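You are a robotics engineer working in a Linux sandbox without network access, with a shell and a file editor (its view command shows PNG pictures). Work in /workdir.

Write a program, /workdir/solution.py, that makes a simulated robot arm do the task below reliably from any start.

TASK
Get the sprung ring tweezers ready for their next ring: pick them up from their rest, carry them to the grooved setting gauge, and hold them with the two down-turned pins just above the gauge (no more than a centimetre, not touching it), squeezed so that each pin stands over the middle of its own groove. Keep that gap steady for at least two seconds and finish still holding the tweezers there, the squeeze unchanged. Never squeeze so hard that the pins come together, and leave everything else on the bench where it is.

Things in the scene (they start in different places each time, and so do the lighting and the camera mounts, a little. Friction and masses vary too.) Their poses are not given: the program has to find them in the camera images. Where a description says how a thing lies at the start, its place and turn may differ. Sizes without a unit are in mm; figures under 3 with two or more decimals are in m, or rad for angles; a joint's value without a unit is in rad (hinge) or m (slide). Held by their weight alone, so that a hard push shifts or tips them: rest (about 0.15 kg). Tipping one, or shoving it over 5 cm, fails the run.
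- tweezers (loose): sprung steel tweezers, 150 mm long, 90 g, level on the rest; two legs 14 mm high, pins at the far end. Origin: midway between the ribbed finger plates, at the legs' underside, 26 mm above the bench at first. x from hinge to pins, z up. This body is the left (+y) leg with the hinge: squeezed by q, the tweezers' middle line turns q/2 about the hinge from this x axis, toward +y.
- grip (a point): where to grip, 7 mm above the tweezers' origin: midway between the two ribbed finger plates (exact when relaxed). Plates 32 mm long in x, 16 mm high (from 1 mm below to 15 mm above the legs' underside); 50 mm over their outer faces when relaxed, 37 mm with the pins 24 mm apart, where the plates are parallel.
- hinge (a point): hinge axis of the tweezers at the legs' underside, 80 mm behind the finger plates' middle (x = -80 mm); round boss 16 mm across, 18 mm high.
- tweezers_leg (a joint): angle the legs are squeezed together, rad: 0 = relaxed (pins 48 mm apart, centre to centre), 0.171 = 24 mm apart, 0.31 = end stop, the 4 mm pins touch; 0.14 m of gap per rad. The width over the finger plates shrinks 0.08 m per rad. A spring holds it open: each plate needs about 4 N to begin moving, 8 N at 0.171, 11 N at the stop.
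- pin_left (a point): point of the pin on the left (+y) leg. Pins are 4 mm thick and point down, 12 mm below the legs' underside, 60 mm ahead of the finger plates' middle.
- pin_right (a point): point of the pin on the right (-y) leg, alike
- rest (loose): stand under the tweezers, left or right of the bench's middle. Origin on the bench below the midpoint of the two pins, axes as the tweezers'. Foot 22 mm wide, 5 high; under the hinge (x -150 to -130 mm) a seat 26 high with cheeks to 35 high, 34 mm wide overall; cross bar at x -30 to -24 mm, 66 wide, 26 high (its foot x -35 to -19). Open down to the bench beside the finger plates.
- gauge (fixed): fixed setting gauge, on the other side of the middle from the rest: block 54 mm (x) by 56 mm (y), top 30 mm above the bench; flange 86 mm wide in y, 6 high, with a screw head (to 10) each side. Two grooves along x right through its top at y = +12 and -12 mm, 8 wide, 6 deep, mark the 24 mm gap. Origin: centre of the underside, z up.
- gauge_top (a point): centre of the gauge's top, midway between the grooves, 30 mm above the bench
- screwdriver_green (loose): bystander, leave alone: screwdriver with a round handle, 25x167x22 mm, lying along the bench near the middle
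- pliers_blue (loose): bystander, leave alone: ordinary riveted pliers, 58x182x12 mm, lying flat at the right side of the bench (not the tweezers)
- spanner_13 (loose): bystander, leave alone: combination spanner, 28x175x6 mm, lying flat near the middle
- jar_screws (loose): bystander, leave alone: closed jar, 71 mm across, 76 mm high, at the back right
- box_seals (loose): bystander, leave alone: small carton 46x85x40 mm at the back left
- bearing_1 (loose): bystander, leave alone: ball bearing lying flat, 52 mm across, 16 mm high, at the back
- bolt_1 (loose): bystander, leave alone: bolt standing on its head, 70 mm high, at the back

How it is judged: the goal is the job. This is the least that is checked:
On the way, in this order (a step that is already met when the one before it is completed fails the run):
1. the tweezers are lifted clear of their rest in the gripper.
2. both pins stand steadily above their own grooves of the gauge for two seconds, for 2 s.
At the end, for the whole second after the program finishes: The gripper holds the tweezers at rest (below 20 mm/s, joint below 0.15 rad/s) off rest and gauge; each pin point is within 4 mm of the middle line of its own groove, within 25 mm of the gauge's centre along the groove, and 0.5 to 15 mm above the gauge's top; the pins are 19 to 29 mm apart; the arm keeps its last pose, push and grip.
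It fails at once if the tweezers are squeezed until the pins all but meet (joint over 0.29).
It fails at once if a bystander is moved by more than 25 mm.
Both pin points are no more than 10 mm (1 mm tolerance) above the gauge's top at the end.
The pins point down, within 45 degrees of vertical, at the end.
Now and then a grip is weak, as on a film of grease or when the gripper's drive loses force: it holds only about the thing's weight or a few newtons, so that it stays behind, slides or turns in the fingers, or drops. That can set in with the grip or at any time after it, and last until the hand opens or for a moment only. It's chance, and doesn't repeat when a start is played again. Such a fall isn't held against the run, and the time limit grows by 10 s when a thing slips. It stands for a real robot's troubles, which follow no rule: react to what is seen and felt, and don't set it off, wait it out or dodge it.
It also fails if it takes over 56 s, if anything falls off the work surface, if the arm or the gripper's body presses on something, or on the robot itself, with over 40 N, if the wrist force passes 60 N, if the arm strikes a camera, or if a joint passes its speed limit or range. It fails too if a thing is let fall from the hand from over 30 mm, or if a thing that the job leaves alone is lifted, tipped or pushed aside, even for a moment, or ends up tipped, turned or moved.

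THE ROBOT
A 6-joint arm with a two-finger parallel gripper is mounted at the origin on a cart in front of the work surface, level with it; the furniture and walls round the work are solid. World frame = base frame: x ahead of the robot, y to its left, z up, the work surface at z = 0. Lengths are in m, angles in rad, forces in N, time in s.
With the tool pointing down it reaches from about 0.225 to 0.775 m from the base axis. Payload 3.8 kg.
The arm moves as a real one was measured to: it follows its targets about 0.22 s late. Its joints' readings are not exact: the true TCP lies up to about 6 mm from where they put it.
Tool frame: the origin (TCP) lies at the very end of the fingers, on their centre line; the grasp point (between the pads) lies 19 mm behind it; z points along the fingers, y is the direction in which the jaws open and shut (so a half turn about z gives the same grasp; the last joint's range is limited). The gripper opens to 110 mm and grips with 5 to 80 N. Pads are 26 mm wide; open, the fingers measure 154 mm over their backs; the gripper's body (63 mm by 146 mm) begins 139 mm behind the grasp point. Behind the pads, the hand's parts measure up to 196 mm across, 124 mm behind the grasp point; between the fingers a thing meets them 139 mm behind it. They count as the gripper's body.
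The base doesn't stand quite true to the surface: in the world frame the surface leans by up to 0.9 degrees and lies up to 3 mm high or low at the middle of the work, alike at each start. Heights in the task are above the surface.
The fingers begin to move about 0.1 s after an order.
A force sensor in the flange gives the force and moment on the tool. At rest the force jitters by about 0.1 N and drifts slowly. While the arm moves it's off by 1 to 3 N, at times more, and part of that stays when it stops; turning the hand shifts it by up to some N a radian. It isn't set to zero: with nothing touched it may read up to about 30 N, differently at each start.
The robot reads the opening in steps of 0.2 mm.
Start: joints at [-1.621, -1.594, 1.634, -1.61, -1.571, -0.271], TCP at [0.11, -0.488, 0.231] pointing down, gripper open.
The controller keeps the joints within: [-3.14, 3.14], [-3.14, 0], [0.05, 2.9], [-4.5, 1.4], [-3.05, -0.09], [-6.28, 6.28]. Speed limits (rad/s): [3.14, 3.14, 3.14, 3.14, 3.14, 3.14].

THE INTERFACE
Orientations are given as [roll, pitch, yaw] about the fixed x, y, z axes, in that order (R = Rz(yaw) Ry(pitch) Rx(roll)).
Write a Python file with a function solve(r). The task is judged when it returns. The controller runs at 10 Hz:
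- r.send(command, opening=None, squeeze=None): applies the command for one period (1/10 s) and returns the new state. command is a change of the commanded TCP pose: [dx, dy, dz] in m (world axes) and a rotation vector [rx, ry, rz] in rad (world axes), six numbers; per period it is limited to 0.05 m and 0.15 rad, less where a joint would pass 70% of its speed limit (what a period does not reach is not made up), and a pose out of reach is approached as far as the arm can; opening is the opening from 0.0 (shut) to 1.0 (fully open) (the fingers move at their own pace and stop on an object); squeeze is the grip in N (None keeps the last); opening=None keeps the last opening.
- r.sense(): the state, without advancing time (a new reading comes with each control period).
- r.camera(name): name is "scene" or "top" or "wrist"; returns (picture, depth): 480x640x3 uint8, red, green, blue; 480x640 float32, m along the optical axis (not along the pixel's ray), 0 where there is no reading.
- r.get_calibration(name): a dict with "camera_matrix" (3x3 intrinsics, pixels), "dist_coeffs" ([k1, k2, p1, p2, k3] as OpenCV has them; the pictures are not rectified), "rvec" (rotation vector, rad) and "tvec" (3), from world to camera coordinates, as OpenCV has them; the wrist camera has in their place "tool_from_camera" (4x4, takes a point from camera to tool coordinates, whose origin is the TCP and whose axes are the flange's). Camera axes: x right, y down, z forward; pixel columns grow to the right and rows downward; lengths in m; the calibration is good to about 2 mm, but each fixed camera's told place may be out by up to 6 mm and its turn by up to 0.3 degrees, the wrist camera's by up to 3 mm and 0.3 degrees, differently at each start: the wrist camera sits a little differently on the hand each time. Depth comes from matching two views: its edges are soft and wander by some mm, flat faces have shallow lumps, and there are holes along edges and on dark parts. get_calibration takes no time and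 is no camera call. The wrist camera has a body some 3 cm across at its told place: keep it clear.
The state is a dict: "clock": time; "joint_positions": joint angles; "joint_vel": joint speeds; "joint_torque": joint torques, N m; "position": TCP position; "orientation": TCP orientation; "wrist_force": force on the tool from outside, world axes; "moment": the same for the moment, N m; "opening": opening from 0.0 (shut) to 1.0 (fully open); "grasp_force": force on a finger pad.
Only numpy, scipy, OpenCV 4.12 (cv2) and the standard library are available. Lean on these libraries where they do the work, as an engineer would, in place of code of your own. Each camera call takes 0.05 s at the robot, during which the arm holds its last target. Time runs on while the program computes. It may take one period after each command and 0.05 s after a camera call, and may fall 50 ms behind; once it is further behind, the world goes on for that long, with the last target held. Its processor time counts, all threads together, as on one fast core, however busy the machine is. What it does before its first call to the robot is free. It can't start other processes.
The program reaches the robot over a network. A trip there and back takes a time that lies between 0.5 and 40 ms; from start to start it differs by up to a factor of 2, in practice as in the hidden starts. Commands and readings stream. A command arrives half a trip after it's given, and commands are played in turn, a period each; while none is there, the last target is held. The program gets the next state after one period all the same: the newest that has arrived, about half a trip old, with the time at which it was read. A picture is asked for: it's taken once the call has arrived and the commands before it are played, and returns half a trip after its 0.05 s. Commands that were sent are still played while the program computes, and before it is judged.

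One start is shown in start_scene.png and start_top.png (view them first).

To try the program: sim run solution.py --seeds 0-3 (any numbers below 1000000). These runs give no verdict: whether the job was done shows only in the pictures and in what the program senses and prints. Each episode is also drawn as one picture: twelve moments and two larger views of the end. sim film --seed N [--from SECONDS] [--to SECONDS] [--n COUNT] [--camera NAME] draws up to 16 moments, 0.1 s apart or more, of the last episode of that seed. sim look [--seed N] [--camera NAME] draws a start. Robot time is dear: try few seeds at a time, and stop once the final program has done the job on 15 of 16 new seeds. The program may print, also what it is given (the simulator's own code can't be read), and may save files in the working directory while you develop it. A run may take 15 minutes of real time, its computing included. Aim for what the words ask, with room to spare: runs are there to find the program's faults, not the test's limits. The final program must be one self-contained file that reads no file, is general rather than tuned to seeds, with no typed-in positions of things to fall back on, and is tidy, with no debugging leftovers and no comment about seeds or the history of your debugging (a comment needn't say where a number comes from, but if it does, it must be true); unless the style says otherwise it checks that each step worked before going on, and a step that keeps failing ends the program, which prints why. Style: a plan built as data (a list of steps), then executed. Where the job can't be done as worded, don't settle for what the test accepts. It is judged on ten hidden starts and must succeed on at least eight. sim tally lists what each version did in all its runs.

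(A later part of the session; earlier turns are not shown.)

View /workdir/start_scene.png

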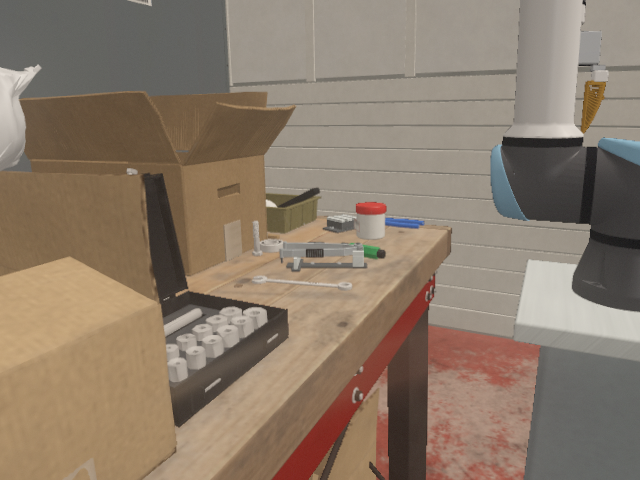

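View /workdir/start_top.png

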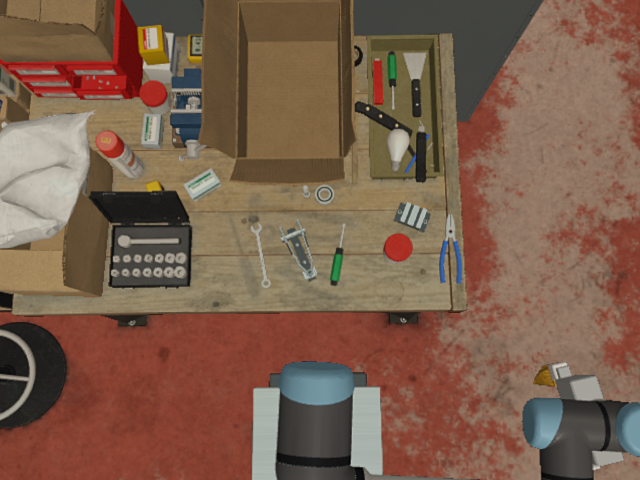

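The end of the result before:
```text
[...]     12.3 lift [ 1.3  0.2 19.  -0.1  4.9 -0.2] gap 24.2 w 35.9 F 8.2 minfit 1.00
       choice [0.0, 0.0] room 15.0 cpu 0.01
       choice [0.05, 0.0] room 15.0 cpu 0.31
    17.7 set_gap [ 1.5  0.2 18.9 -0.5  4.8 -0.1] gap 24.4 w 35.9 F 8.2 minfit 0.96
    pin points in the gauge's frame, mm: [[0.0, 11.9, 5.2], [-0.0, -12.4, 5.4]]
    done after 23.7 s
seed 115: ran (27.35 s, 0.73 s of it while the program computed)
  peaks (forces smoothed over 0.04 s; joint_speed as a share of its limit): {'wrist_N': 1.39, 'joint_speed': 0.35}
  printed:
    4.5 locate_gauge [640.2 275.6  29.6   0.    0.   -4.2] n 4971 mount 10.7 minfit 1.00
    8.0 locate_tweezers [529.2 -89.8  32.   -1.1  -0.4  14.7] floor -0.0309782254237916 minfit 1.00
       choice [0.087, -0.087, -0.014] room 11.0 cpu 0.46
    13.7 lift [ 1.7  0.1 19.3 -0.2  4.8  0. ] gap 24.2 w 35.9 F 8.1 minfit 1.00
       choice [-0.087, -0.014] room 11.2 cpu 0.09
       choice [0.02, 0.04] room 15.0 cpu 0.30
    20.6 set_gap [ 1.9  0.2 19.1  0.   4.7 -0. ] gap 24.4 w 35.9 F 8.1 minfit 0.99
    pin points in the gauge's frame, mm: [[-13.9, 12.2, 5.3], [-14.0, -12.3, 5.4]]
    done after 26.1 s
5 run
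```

```bash
cd /workdir; python3 -c "
import cv2,glob,numpy as np,os
o=[cv2.imread(max(glob.glob(f'pics/film_*_{s}.png'),key=os.path.getmtime))[675:] for s in (14,139,115,107)]
cv2.imwrite('m.png',np.vstack(o))"; sim film --seed 139 --from 14 --to 24 --n 4 --camera scene
```

View /workdir/m.png

```text
picture: /workdir/pics/part_1_139.png
```

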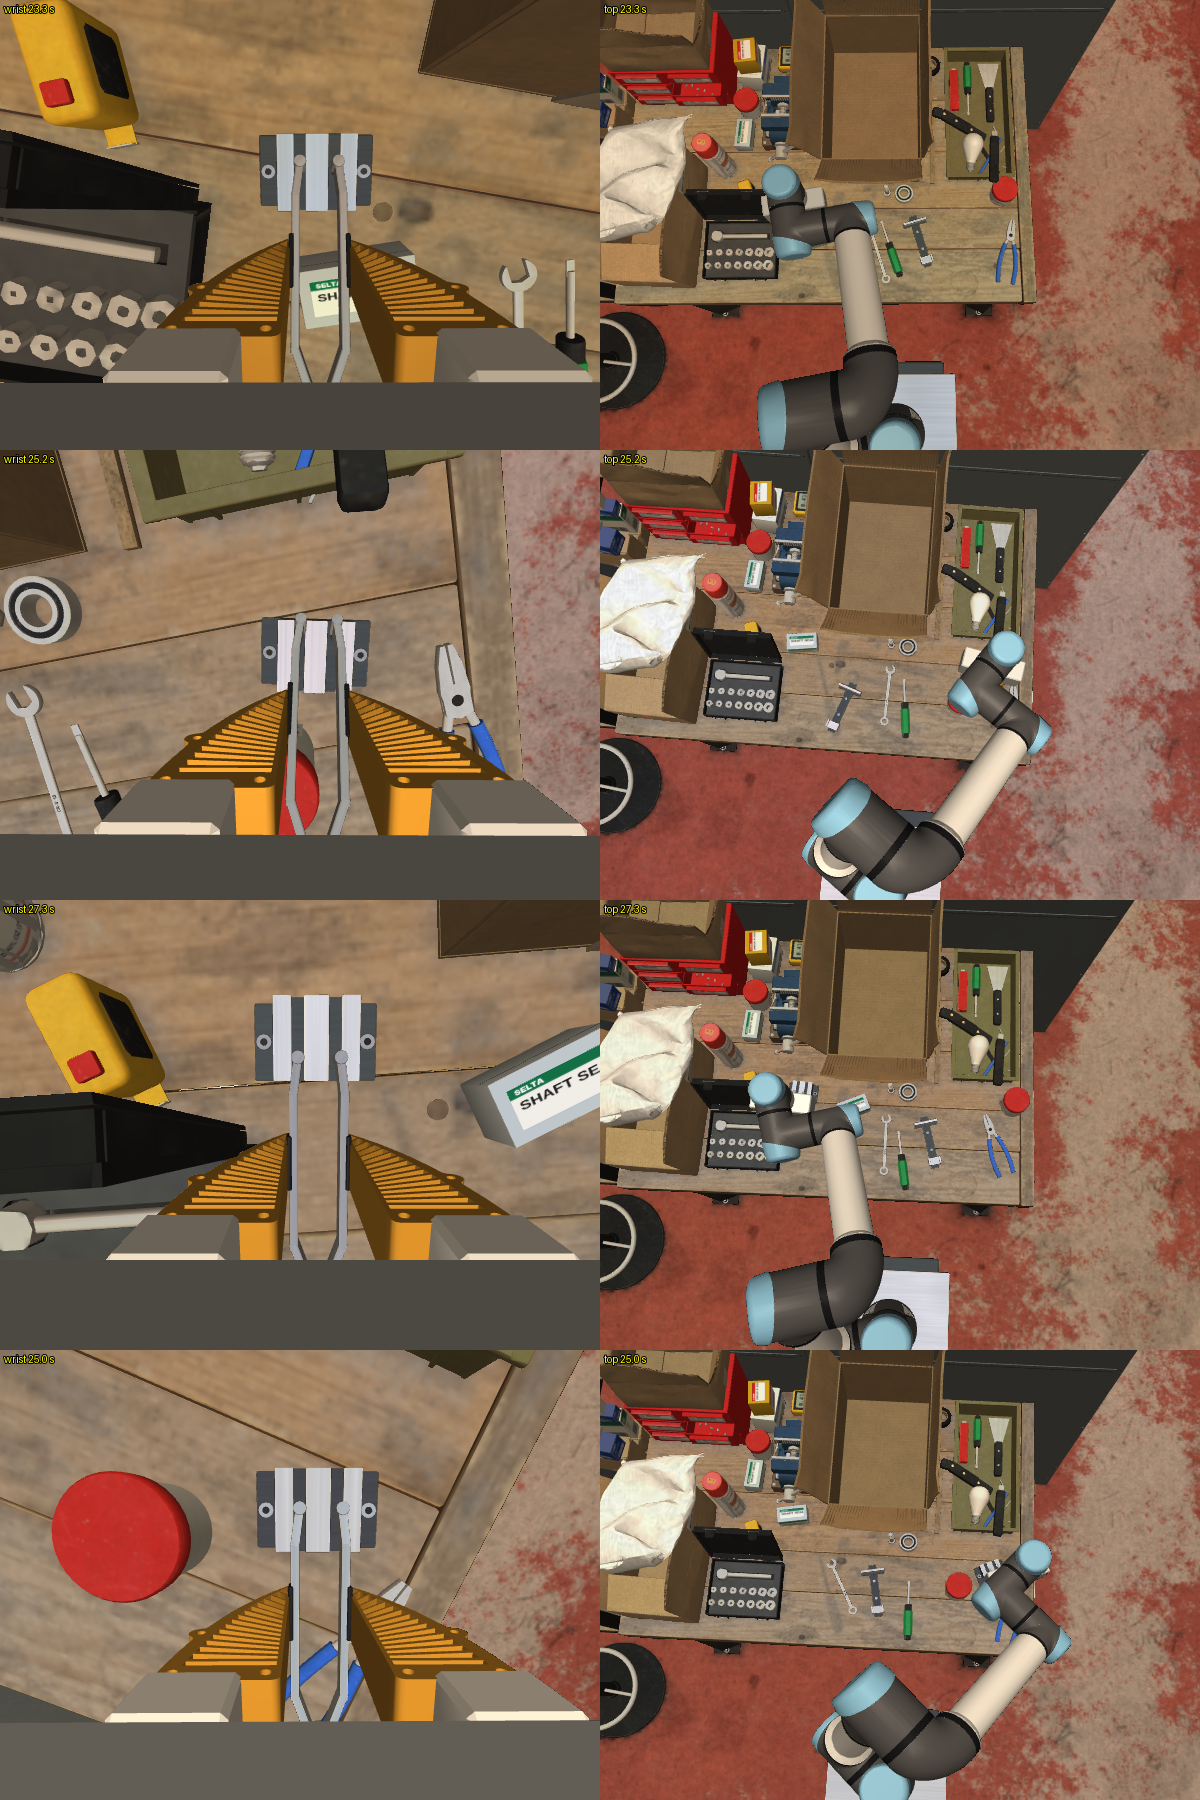

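```bash
cd /workdir; cat > h1.py <<'E'
def drop(job):
    rb=job.robot
    for w in (.045,.052,.056): rb.step(width=w)
    rb.wait(2); rb.step(width=job.width); rb.wait(3)
HOOK['hold']=drop
E
cat > h2.py <<'E'
def turn(job):
    rb=job.robot; f=lambda h:job.tool_for(held,Stance(0,0),h)@pose((0,.012,0)); held=job.held
    rb.move(f(.005),.05); rb.move(f(-.024),.03); rb.move(raised(rb.target,.035),.08)
HOOK['hold']=turn
E
cat > h4.py <<'E'
def weak(job):
    global GRIP_LIMIT; GRIP_LIMIT=5.
_j=Robot.jaws
def jw(self,w,n):
    global GRIP_LIMIT
    if w>.06: GRIP_LIMIT=20.
    _j(self,w,n)
Robot.jaws=jw
E
(cat h4.py; echo "HOOK['carry']=weak") > h5.py; (cat h4.py; echo "HOOK['grip']=weak") > h6.py
for p in "h1 4" "h2 2" "h5 5" "h6 6"; do set -- $p; python3 mk.py $1.py; sim run dev.py --seeds $2 | grep -v -e choice -e '^1 run'; done
```

```text
seed 4: ran (46.4 s, 0.71 s of it while the program computed)
  peaks (forces smoothed over 0.04 s; joint_speed as a share of its limit): {'wrist_N': 1.36, 'joint_speed': 0.39}
  printed:
    4.2 locate_gauge [546.5 238.   28.6   0.    0.  -14.4] n 4909 mount 11.0 minfit 1.00
    7.8 locate_tweezers [ 508.9 -111.2   31.9   -1.2    0.    11.9] floor -0.030897002002075718 minfit 1.00
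    13.2 lift [ 1.9  0.  19.7 -0.1 -0.3  0. ] gap 24.3 w 35.9 F 8.2 minfit 1.00
    17.9 set_gap [ 2.   0.1 19.7  0.2 -0.4 -0.1] gap 24.0 w 35.6 F 8.3 minfit 1.00
    20.9 s, hold: the tweezers turned by 17 deg and slid by 24 mm
    31.6 locate_tweezers [484.1 145.6  11.2  -1.   -5.2  -0.6] floor -0.011279182855642545 minfit 1.00
    37.6 lift [ 1.6  0.1  7.8 -0.2 -0.5 -0.1] gap 24.4 w 35.9 F 8.1 minfit 1.00
    40.2 set_gap [ 1.7  0.2  7.8 -0.2 -0.5 -0.2] gap 24.2 w 35.6 F 8.3 minfit 0.98
    pin points in the gauge's frame, mm: [[-0.3, 12.2, 5.4], [-0.3, -12.0, 5.4]]
    done after 45.1 s
seed 4 drawn, picture: /workdir/pics/film_34_4.png
seed 2: ran (30.97 s, 1.03 s of it while the program computed)
  peaks (forces smoothed over 0.04 s; joint_speed as a share of its limit): {'wrist_N': 17.9, 'joint_speed': 0.28}
  printed:
    3.0 locate_gauge [540.8 -93.3  33.    0.    0.  -20.4] n 3423 mount 11.5 minfit 1.00
    6.1 locate_tweezers [460.6 203.6  32.6  -0.8  -0.9 -18.8] floor -0.030345240520335933 minfit 1.00
    11.5 lift [ 0.8  0.2 19.1 -0.3 -0.3 -0.1] gap 24.5 w 35.9 F 8.3 minfit 1.00
    15.4 set_gap [ 1.1  0.3 19.1  0.2 -0.3 -0.2] gap 23.8 w 35.4 F 8.4 minfit 0.97
    22.7 s, hold: the pins left their place
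    23.0 recheck [-0.2  0.2 31.1 -0.5 -9.   0.1] gap 24.1 w 35.4 F 8.4 minfit 0.99
    24.0 set_gap [-0.1  0.3 31.1 -0.5 -8.9  0.1] gap 24.2 w 35.4 F 8.4 minfit 0.98
    pin points in the gauge's frame, mm: [[0.1, 12.0, 5.3], [0.0, -12.2, 5.5]]
    done after 29.6 s
seed 2 drawn, picture: /workdir/pics/film_35_2.png
seed 5: ran (37.44 s, 0.52 s of it while the program computed)
  peaks (forces smoothed over 0.04 s; joint_speed as a share of its limit): {'wrist_N': 1.14, 'joint_speed': 0.31}
  printed:
    3.5 locate_gauge [517.9  69.6  31.7   0.    0.    5. ] n 3076 mount 11.5 minfit 1.00
    6.8 locate_tweezers [ 484.2 -269.    36.    -1.4   -0.2   -5.1] floor -0.030779735510413894 minfit 1.00
    12.1 lift [ 1.7 -0.1 19.1 -0.2 -0.5 -0.3] gap 24.2 w 35.9 F 8.0 minfit 1.00
    12.4 s, carry: the tweezers moved in the hand
    13.0 recheck [ 2.8 -0.  19.1  0.2 -1.2 -0.2] gap 40.8 w 45.9 F 5.0 minfit 1.00
    13.0 s, recheck: the jaws give way to the spring
    23.8 locate_tweezers [491.2 169.7  14.1  -0.7  -5.2   0.4] floor -0.011231236168024421 minfit 1.00
    29.6 lift [ 1.2 -0.2  7.3 -1.  -0.5 -0.4] gap 24.1 w 35.9 F 7.9 minfit 1.00
    31.4 set_gap [ 1.5 -0.2  7.3 -0.9 -0.5 -0.5] gap 24.2 w 35.9 F 7.9 minfit 0.99
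    pin points in the gauge's frame, mm: [[-0.2, 12.1, 5.3], [-0.2, -12.2, 5.5]]
    done after 36.1 s
seed 5 drawn, picture: /workdir/pics/film_36_5.png
seed 6: ran (34.08 s, 0.55 s of it while the program computed)
  peaks (forces smoothed over 0.04 s; joint_speed as a share of its limit): {'wrist_N': 1.28, 'joint_speed': 0.25}
  printed:
    3.0 locate_gauge [ 577.6 -161.7   36.3    0.     0.   -19. ] n 3150 mount 11.6 minfit 1.00
    5.7 locate_tweezers [511.7 110.5  36.   -1.   -0.2  18.3] floor -0.029721523621008345 minfit 1.00
    11.0 lift [ 2.9  0.1 19.3 -0.1 -1.3 -0.1] gap 41.9 w 46.0 F 5.0 minfit 1.00
    11.0 s, lift: the jaws give way to the spring
    16.8 locate_tweezers [511.7 109.9  36.   -1.3  -0.1  18.2] floor -0.031125500961739914 minfit 0.99
    22.1 lift [ 1.6 -0.1 19.3 -0.2 -0.5 -0.3] gap 24.3 w 35.9 F 8.2 minfit 0.99
    27.9 set_gap [ 1.7  0.  19.4  0.2 -0.4 -0.4] gap 23.8 w 35.6 F 8.4 minfit 0.98
    pin points in the gauge's frame, mm: [[-0.1, 11.6, 5.5], [-0.2, -12.2, 5.5]]
    done after 32.8 s
seed 6 drawn, picture: /workdir/pics/film_37_6.png
```

```bash
cd /workdir; cat > h1.py <<'E'
def drop(job):
    rb=job.robot
    for w in (.045,.052,.058): rb.step(width=w)
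    rb.wait(6)
HOOK['hold']=drop
E
cat > h2.py <<'E'
def swing(job):
    rb=job.robot
    for w in np.arange(.046,.056,.0004):
        rb.step(width=w); rb.step()
        if rb.state['grasp_force']<3 and support(rb.wrist_view(),Tweezers(job.in_world().pose,0))<.5: break
    print('loosened to',w,rb.state['grasp_force']); rb.step(width=job.width); rb.wait(3)
HOOK['set_gap']=swing
E
for p in "h1 3" "h2 5"; do set -- $p; python3 mk.py $1.py; sim run dev.py --seeds $2 | grep -v  -e '^1 run'; done
```

```text
seed 3: ran (37.62 s, 0.74 s of it while the program computed)
  peaks (forces smoothed over 0.04 s; joint_speed as a share of its limit): {'wrist_N': 1.28, 'joint_speed': 0.36}
  printed:
    3.6 locate_gauge [562.   64.2  32.4   0.    0.  -15.6] n 3389 mount 11.1 minfit 1.00
    6.9 locate_tweezers [ 498.6 -234.7   36.1   -1.1    0.     3.8] floor -0.03098348897866954 minfit 1.00
       choice [0.0, 0.0, 0.0] room 15.0 cpu 0.07
    12.3 lift [ 1.9  0.2 19.8  0.1 -0.4  0.1] gap 24.4 w 35.9 F 8.2 minfit 1.00
       choice [0.0, 0.0] room 15.0 cpu 0.01
       choice [0.0, 0.0] room 15.0 cpu 0.02
    16.5 set_gap [ 2.1  0.2 19.9  0.2 -0.4 -0.1] gap 23.8 w 35.4 F 8.4 minfit 0.98
    19.6 s, hold: the tweezers are not in the hand
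    23.5 locate_tweezers [499.5  84.6  31.1  -0.6 -17.3 -18.3] floor -0.02584321461191328 minfit 0.94
       choice [0.0, 0.0, 0.0] room 15.0 cpu 0.06
    29.4 lift [ 6.9  0.2 19.6 -0.1 -0.5 -0.2] gap 25.2 w 35.9 F 8.4 minfit 0.97
       choice [0.0, 0.0] room 15.0 cpu 0.01
       choice [0.0, 0.0] room 15.0 cpu 0.00
    31.5 set_gap [ 6.9  0.3 19.6 -0.1 -0.5 -0.3] gap 24.0 w 35.2 F 8.7 minfit 0.98
    pin points in the gauge's frame, mm: [[0.0, 11.8, 5.4], [-0.1, -12.2, 5.4]]
    done after 36.3 s
seed 3 drawn, picture: /workdir/pics/film_38_3.png
seed 5: ran (44.1 s, 0.42 s of it while the program computed)
  peaks (forces smoothed over 0.04 s; joint_speed as a share of its limit): {'wrist_N': 2.17, 'joint_speed': 0.31}
  printed:
    3.5 locate_gauge [517.9  69.6  31.7   0.    0.    5. ] n 3076 mount 11.5 minfit 1.00
    6.6 locate_tweezers [ 484.1 -269.    35.9   -1.5   -0.2   -5.1] floor -0.03024093098601789 minfit 1.00
       choice [0.0, 0.0, 0.0] room 15.0 cpu 0.07
    11.9 lift [ 1.7 -0.1 19.2  0.3 -0.4 -0.3] gap 24.1 w 35.9 F 8.0 minfit 1.00
       choice [0.0, 0.0] room 15.0 cpu 0.01
       choice [0.0, 0.0] room 15.0 cpu 0.02
    loosened to 0.051599999999999965 0.9424498353166655
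    19.2 set_gap [  4.7   0.1  13.    1.2 -35.7  -0.1] gap 24.3 w 35.9 F 8.1 minfit 1.00
    19.2 s, set_gap: the tweezers turned by 36 deg and slid by 6 mm
       choice [0.0, 0.0] room 15.0 cpu 0.01
    30.6 locate_tweezers [468.  169.5  13.9  -0.8  -5.2   0.2] floor -0.011419671655033822 minfit 1.00
       choice [0.0, 0.0, 0.0] room 15.0 cpu 0.06
    36.4 lift [ 1.3 -0.2  7.5 -0.7 -0.6 -0.5] gap 24.1 w 35.9 F 8.0 minfit 1.00
       choice [0.0, 0.0] room 15.0 cpu 0.01
       choice [0.0, 0.0] room 15.0 cpu 0.01
    38.1 set_gap [ 1.5 -0.1  7.5 -0.6 -0.6 -0.5] gap 24.2 w 35.9 F 7.9 minfit 0.99
    pin points in the gauge's frame, mm: [[-0.1, 12.1, 5.4], [-0.1, -12.2, 5.7]]
    done after 42.8 s
seed 5 drawn, picture: /workdir/pics/film_39_5.png
```

View /workdir/pics/film_39_5.png

```bash
cd /workdir; cat solution.py | sed -n '1,85p'; sed -n '/^class Robot/,/^# ------.* steps/p' solution.py; python3 -m pyflakes solution.py 2>&1 | head -3; awk 'length>120' solution.py
```

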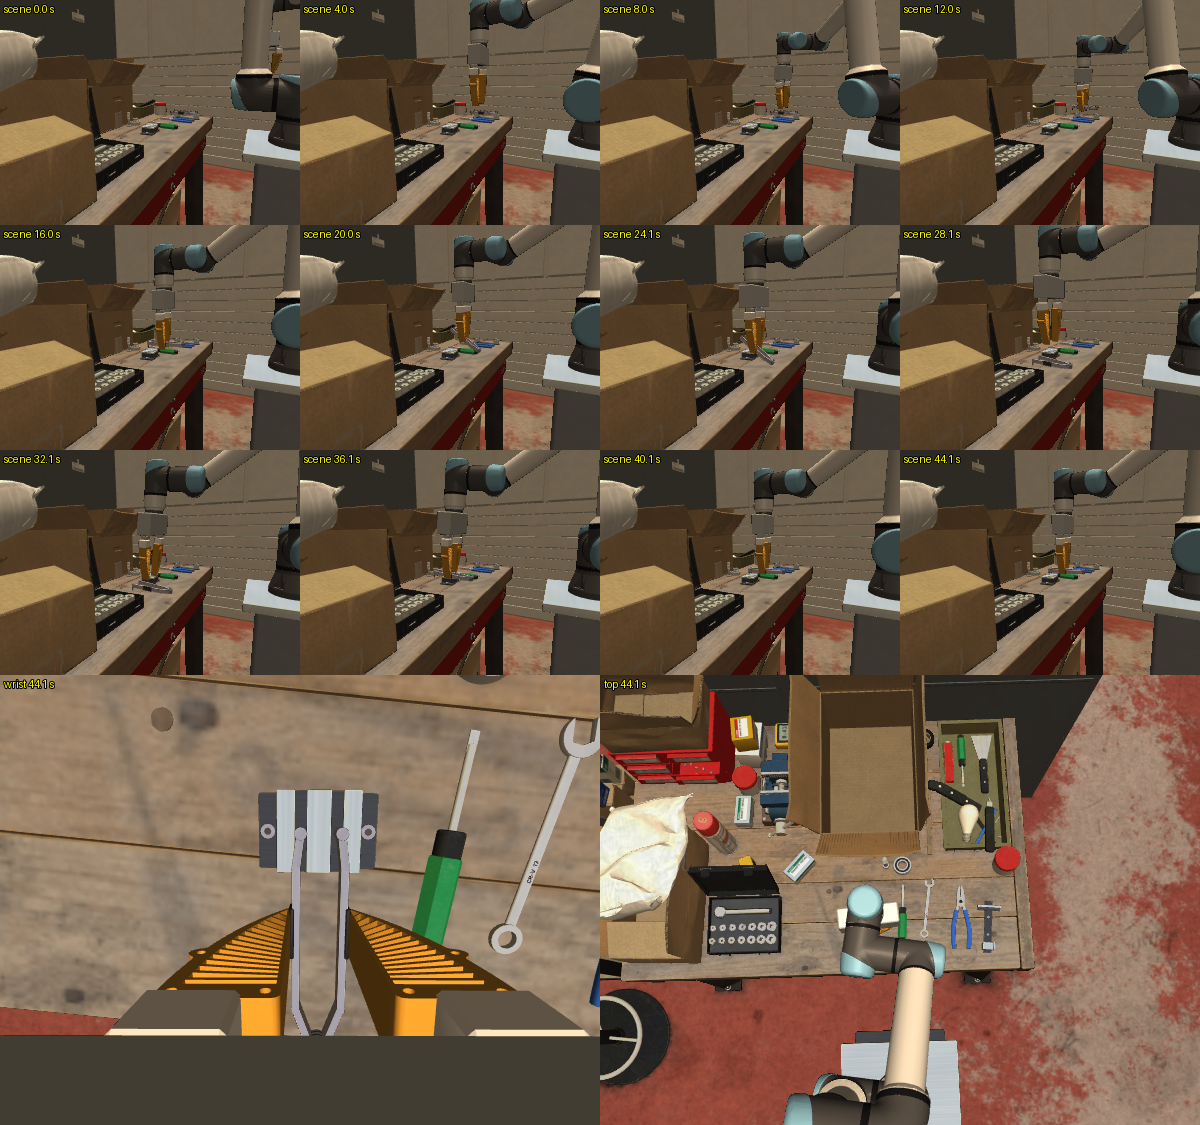

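```text
"""Pick up the sprung ring tweezers and hold their pins over the grooves of the setting gauge.

The top camera finds tweezers and gauge roughly. Everything precise is measured with the wrist
camera, which sees pins and gauge in one picture, so that errors of arm and camera mount cancel.
The pin gap is set by the position of the jaws, never by force. Grip, route and final tilt are
chosen to keep clear of whatever the cameras show standing on the bench.

Poses are 4x4 matrices. The tweezers' frame has its origin at the grip point and x along their
middle line; the gauge's frame has its origin at the centre of its top. Units: m, rad, N, s.
"""
from collections import Counter, namedtuple
from functools import cache, cached_property
from itertools import count, product

import cv2
import numpy as np
from scipy.ndimage import map_coordinates
from scipy.optimize import least_squares
from scipy.spatial import cKDTree
from scipy.spatial.transform import Rotation

MM = 1e-3

# Tweezers. LEG is the relaxed left leg's centre line, from the hinge, as the wrist camera shows it.
LEG = np.array([[7, 6.1], [31, 17.0], [119, 24.5], [140, 24.0]]) * MM
LEG_WIDTH = 4.6 * MM
HEAD_RADIUS = 3.5 * MM
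HINGE_X = -80 * MM
LEG_TOP, HEAD_TOP, LEG_BOTTOM, PIN_POINT = 7 * MM, 9 * MM, -7 * MM, -19 * MM
GRIP_ON_REST, GRIP_ON_BENCH = 33 * MM, 14 * MM
GAP, SQUEEZE_AT_GAP, WIDTH_AT_GAP = 24 * MM, 0.171, 35.7 * MM  # the pads give a little
WIDTH_PER_RAD, GAP_PER_RAD = 0.08, 0.14

# Gauge: the three bright lands between its grooves, as spans in y.
LANDS = np.array([[-28, -16], [-8, 8], [16, 28]]) * MM
GAUGE_HALF_LENGTH, GAUGE_HEIGHT = 27 * MM, 30 * MM

# Hand
STROKE = 110 * MM
PAD_DEPTH, PAD_HALF_WIDTH = 19 * MM, 13 * MM
LOOK_WIDTH, REACH_WIDTH = 85 * MM, 64 * MM
WIDTH_RANGE = (33 * MM, 40 * MM)
GRIP_LIMIT, TOUCH = 20.0, 0.3  # forces on a pad
HAND_DOWN = np.diag([-1.0, 1.0, -1.0, 1.0])  # tool in the tweezers' frame: camera over the pins

# Job
SEARCH_X, SEARCH_Y = (0.30, 0.70), (-0.45, 0.40)  # the part of the bench the arm works on
CARRY_HEIGHT = 46 * MM  # of the tweezers' lowest point
LOOK_HEIGHT = 120 * MM  # of the fingertips, above all loose things
ROOM = 15 * MM  # wanted between hand or tweezers and anything else
HOVER = 5.5 * MM  # pin points over the gauge's top
HOLD_TIME = 2.6
TIME_LIMIT, SLIP_ALLOWANCE = 54.0, 10.0
MAX_FAULTS = 5  # of one kind


class Fault(Exception):
    """A step did not work."""


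class Unseen(Fault):
    """The gauge was not made out under the pins."""


class Missed(Fault):
    """The tweezers were not found, or are not in the hand."""


class Shifted(Fault):
    """The tweezers or the pins are not where they were expected."""


class Slipped(Fault):
    """The tweezers are in the hand, but too badly held to go on."""


# ---------------------------------------------------------------- geometry

def pose(position=(0, 0, 0), yaw=0.0, pitch=0.0, roll=0.0):
    T = np.eye(4)
    T[:3, :3] = Rotation.from_euler("xyz", [roll, pitch, yaw]).as_matrix()
    T[:3, 3] = position
    return T


class Robot:
    """Smooth straight moves, the jaws and the cameras."""

    def __init__(self, r):
        self.r = r
        self.state = r.sense()
        self.target = self.tool
        self.top, self.wrist = (Camera(r.get_calibration(name)) for name in ("top", "wrist"))
        self.mount = np.array(self.wrist.calibration["tool_from_camera"], float)

    @property
    def tool(self):
        return pose(self.state["position"], *self.state["orientation"][::-1])

    @property
    def width(self):
        return self.state["opening"] * STROKE

    def step(self, change=np.zeros(6), width=None):
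        self.state = self.r.send(change, None if width is None else width / STROKE, GRIP_LIMIT)
        self.target[:3, 3] += change[:3]
        self.target[:3, :3] = Rotation.from_rotvec(change[3:]).as_matrix() @ self.target[:3, :3]
        return self.state

    def wait(self, periods):
        for _ in range(periods):
            self.step()

    def settle(self):
        for _ in range(12):
            self.step()
            error = difference(self.tool, self.target)
            if np.linalg.norm(error[:3]) < 0.3 * MM and np.linalg.norm(error[3:]) < 0.002:
                return

    def move(self, goal, speed, width=None, watch=None):
        """Go to a pose, calling watch() after each period; speed is the peak speed."""
        for _ in range(2):
            change = difference(self.target, goal)
            duration = 1.5 * max(np.linalg.norm(change[:3]) / speed, np.linalg.norm(change[3:]) / 0.9)
            t = np.linspace(0, 1, max(int(np.ceil(duration * 10)), 3) + 1)
            for share in np.diff(3 * t ** 2 - 2 * t ** 3):
                self.step(change * share, width)
                if watch:
                    watch()
            self.settle()
            if np.linalg.norm(self.tool[:3, 3] - goal[:3, 3]) < 2 * MM:
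                return
            if watch:
                watch()
            self.target = self.tool
        raise Fault("the arm does not reach its target")

    def descend(self, goal, speed):
        """Move down, but yield and stop if the hand meets something. True if it got there."""
        zero = np.array(self.state["wrist_force"])

        def feel():
            if np.linalg.norm(self.state["wrist_force"] - zero) > 10:
                raise Fault("contact")

        try:
            self.move(goal, speed, watch=feel)
        except Fault:
            self.step(difference(self.target, raised(self.tool, 2 * MM)))
            self.settle()
            return False
        return True

    def jaws(self, width, periods):
        for value in np.linspace(self.width, width, periods + 1)[1:]:
            self.step(width=value)
        self.wait(4)

    def top_view(self):
        from_world = np.eye(4)
        from_world[:3, :3] = Rotation.from_rotvec(np.ravel(self.top.calibration["rvec"])).as_matrix()
        from_world[:3, 3] = np.ravel(self.top.calibration["tvec"])
        return View(self.top, np.linalg.inv(from_world), *self.r.camera("top"))

    def wrist_view(self):
        picture, depth = self.r.camera("wrist")
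        self.state = self.r.sense()
        return View(self.wrist, self.tool @ self.mount, picture, depth)

    def centre_camera(self, view):
        """Correct the wrist camera's sideways place, so that the open fingers stand symmetrically."""
        x, y, z = apply(np.linalg.inv(self.tool), view.cloud).T
        y = y[(np.abs(x) < 7 * MM) & (z > -70 * MM) & (z < -15 * MM) & (np.abs(np.abs(y) - self.width / 2) < 8 * MM)]
        if min((y > 0).sum(), (y < 0).sum()) > 30:
            self.mount[1, 3] -= (np.median(y[y > 0]) + np.median(y[y < 0])) / 2


# ---------------------------------------------------------------- steps
```

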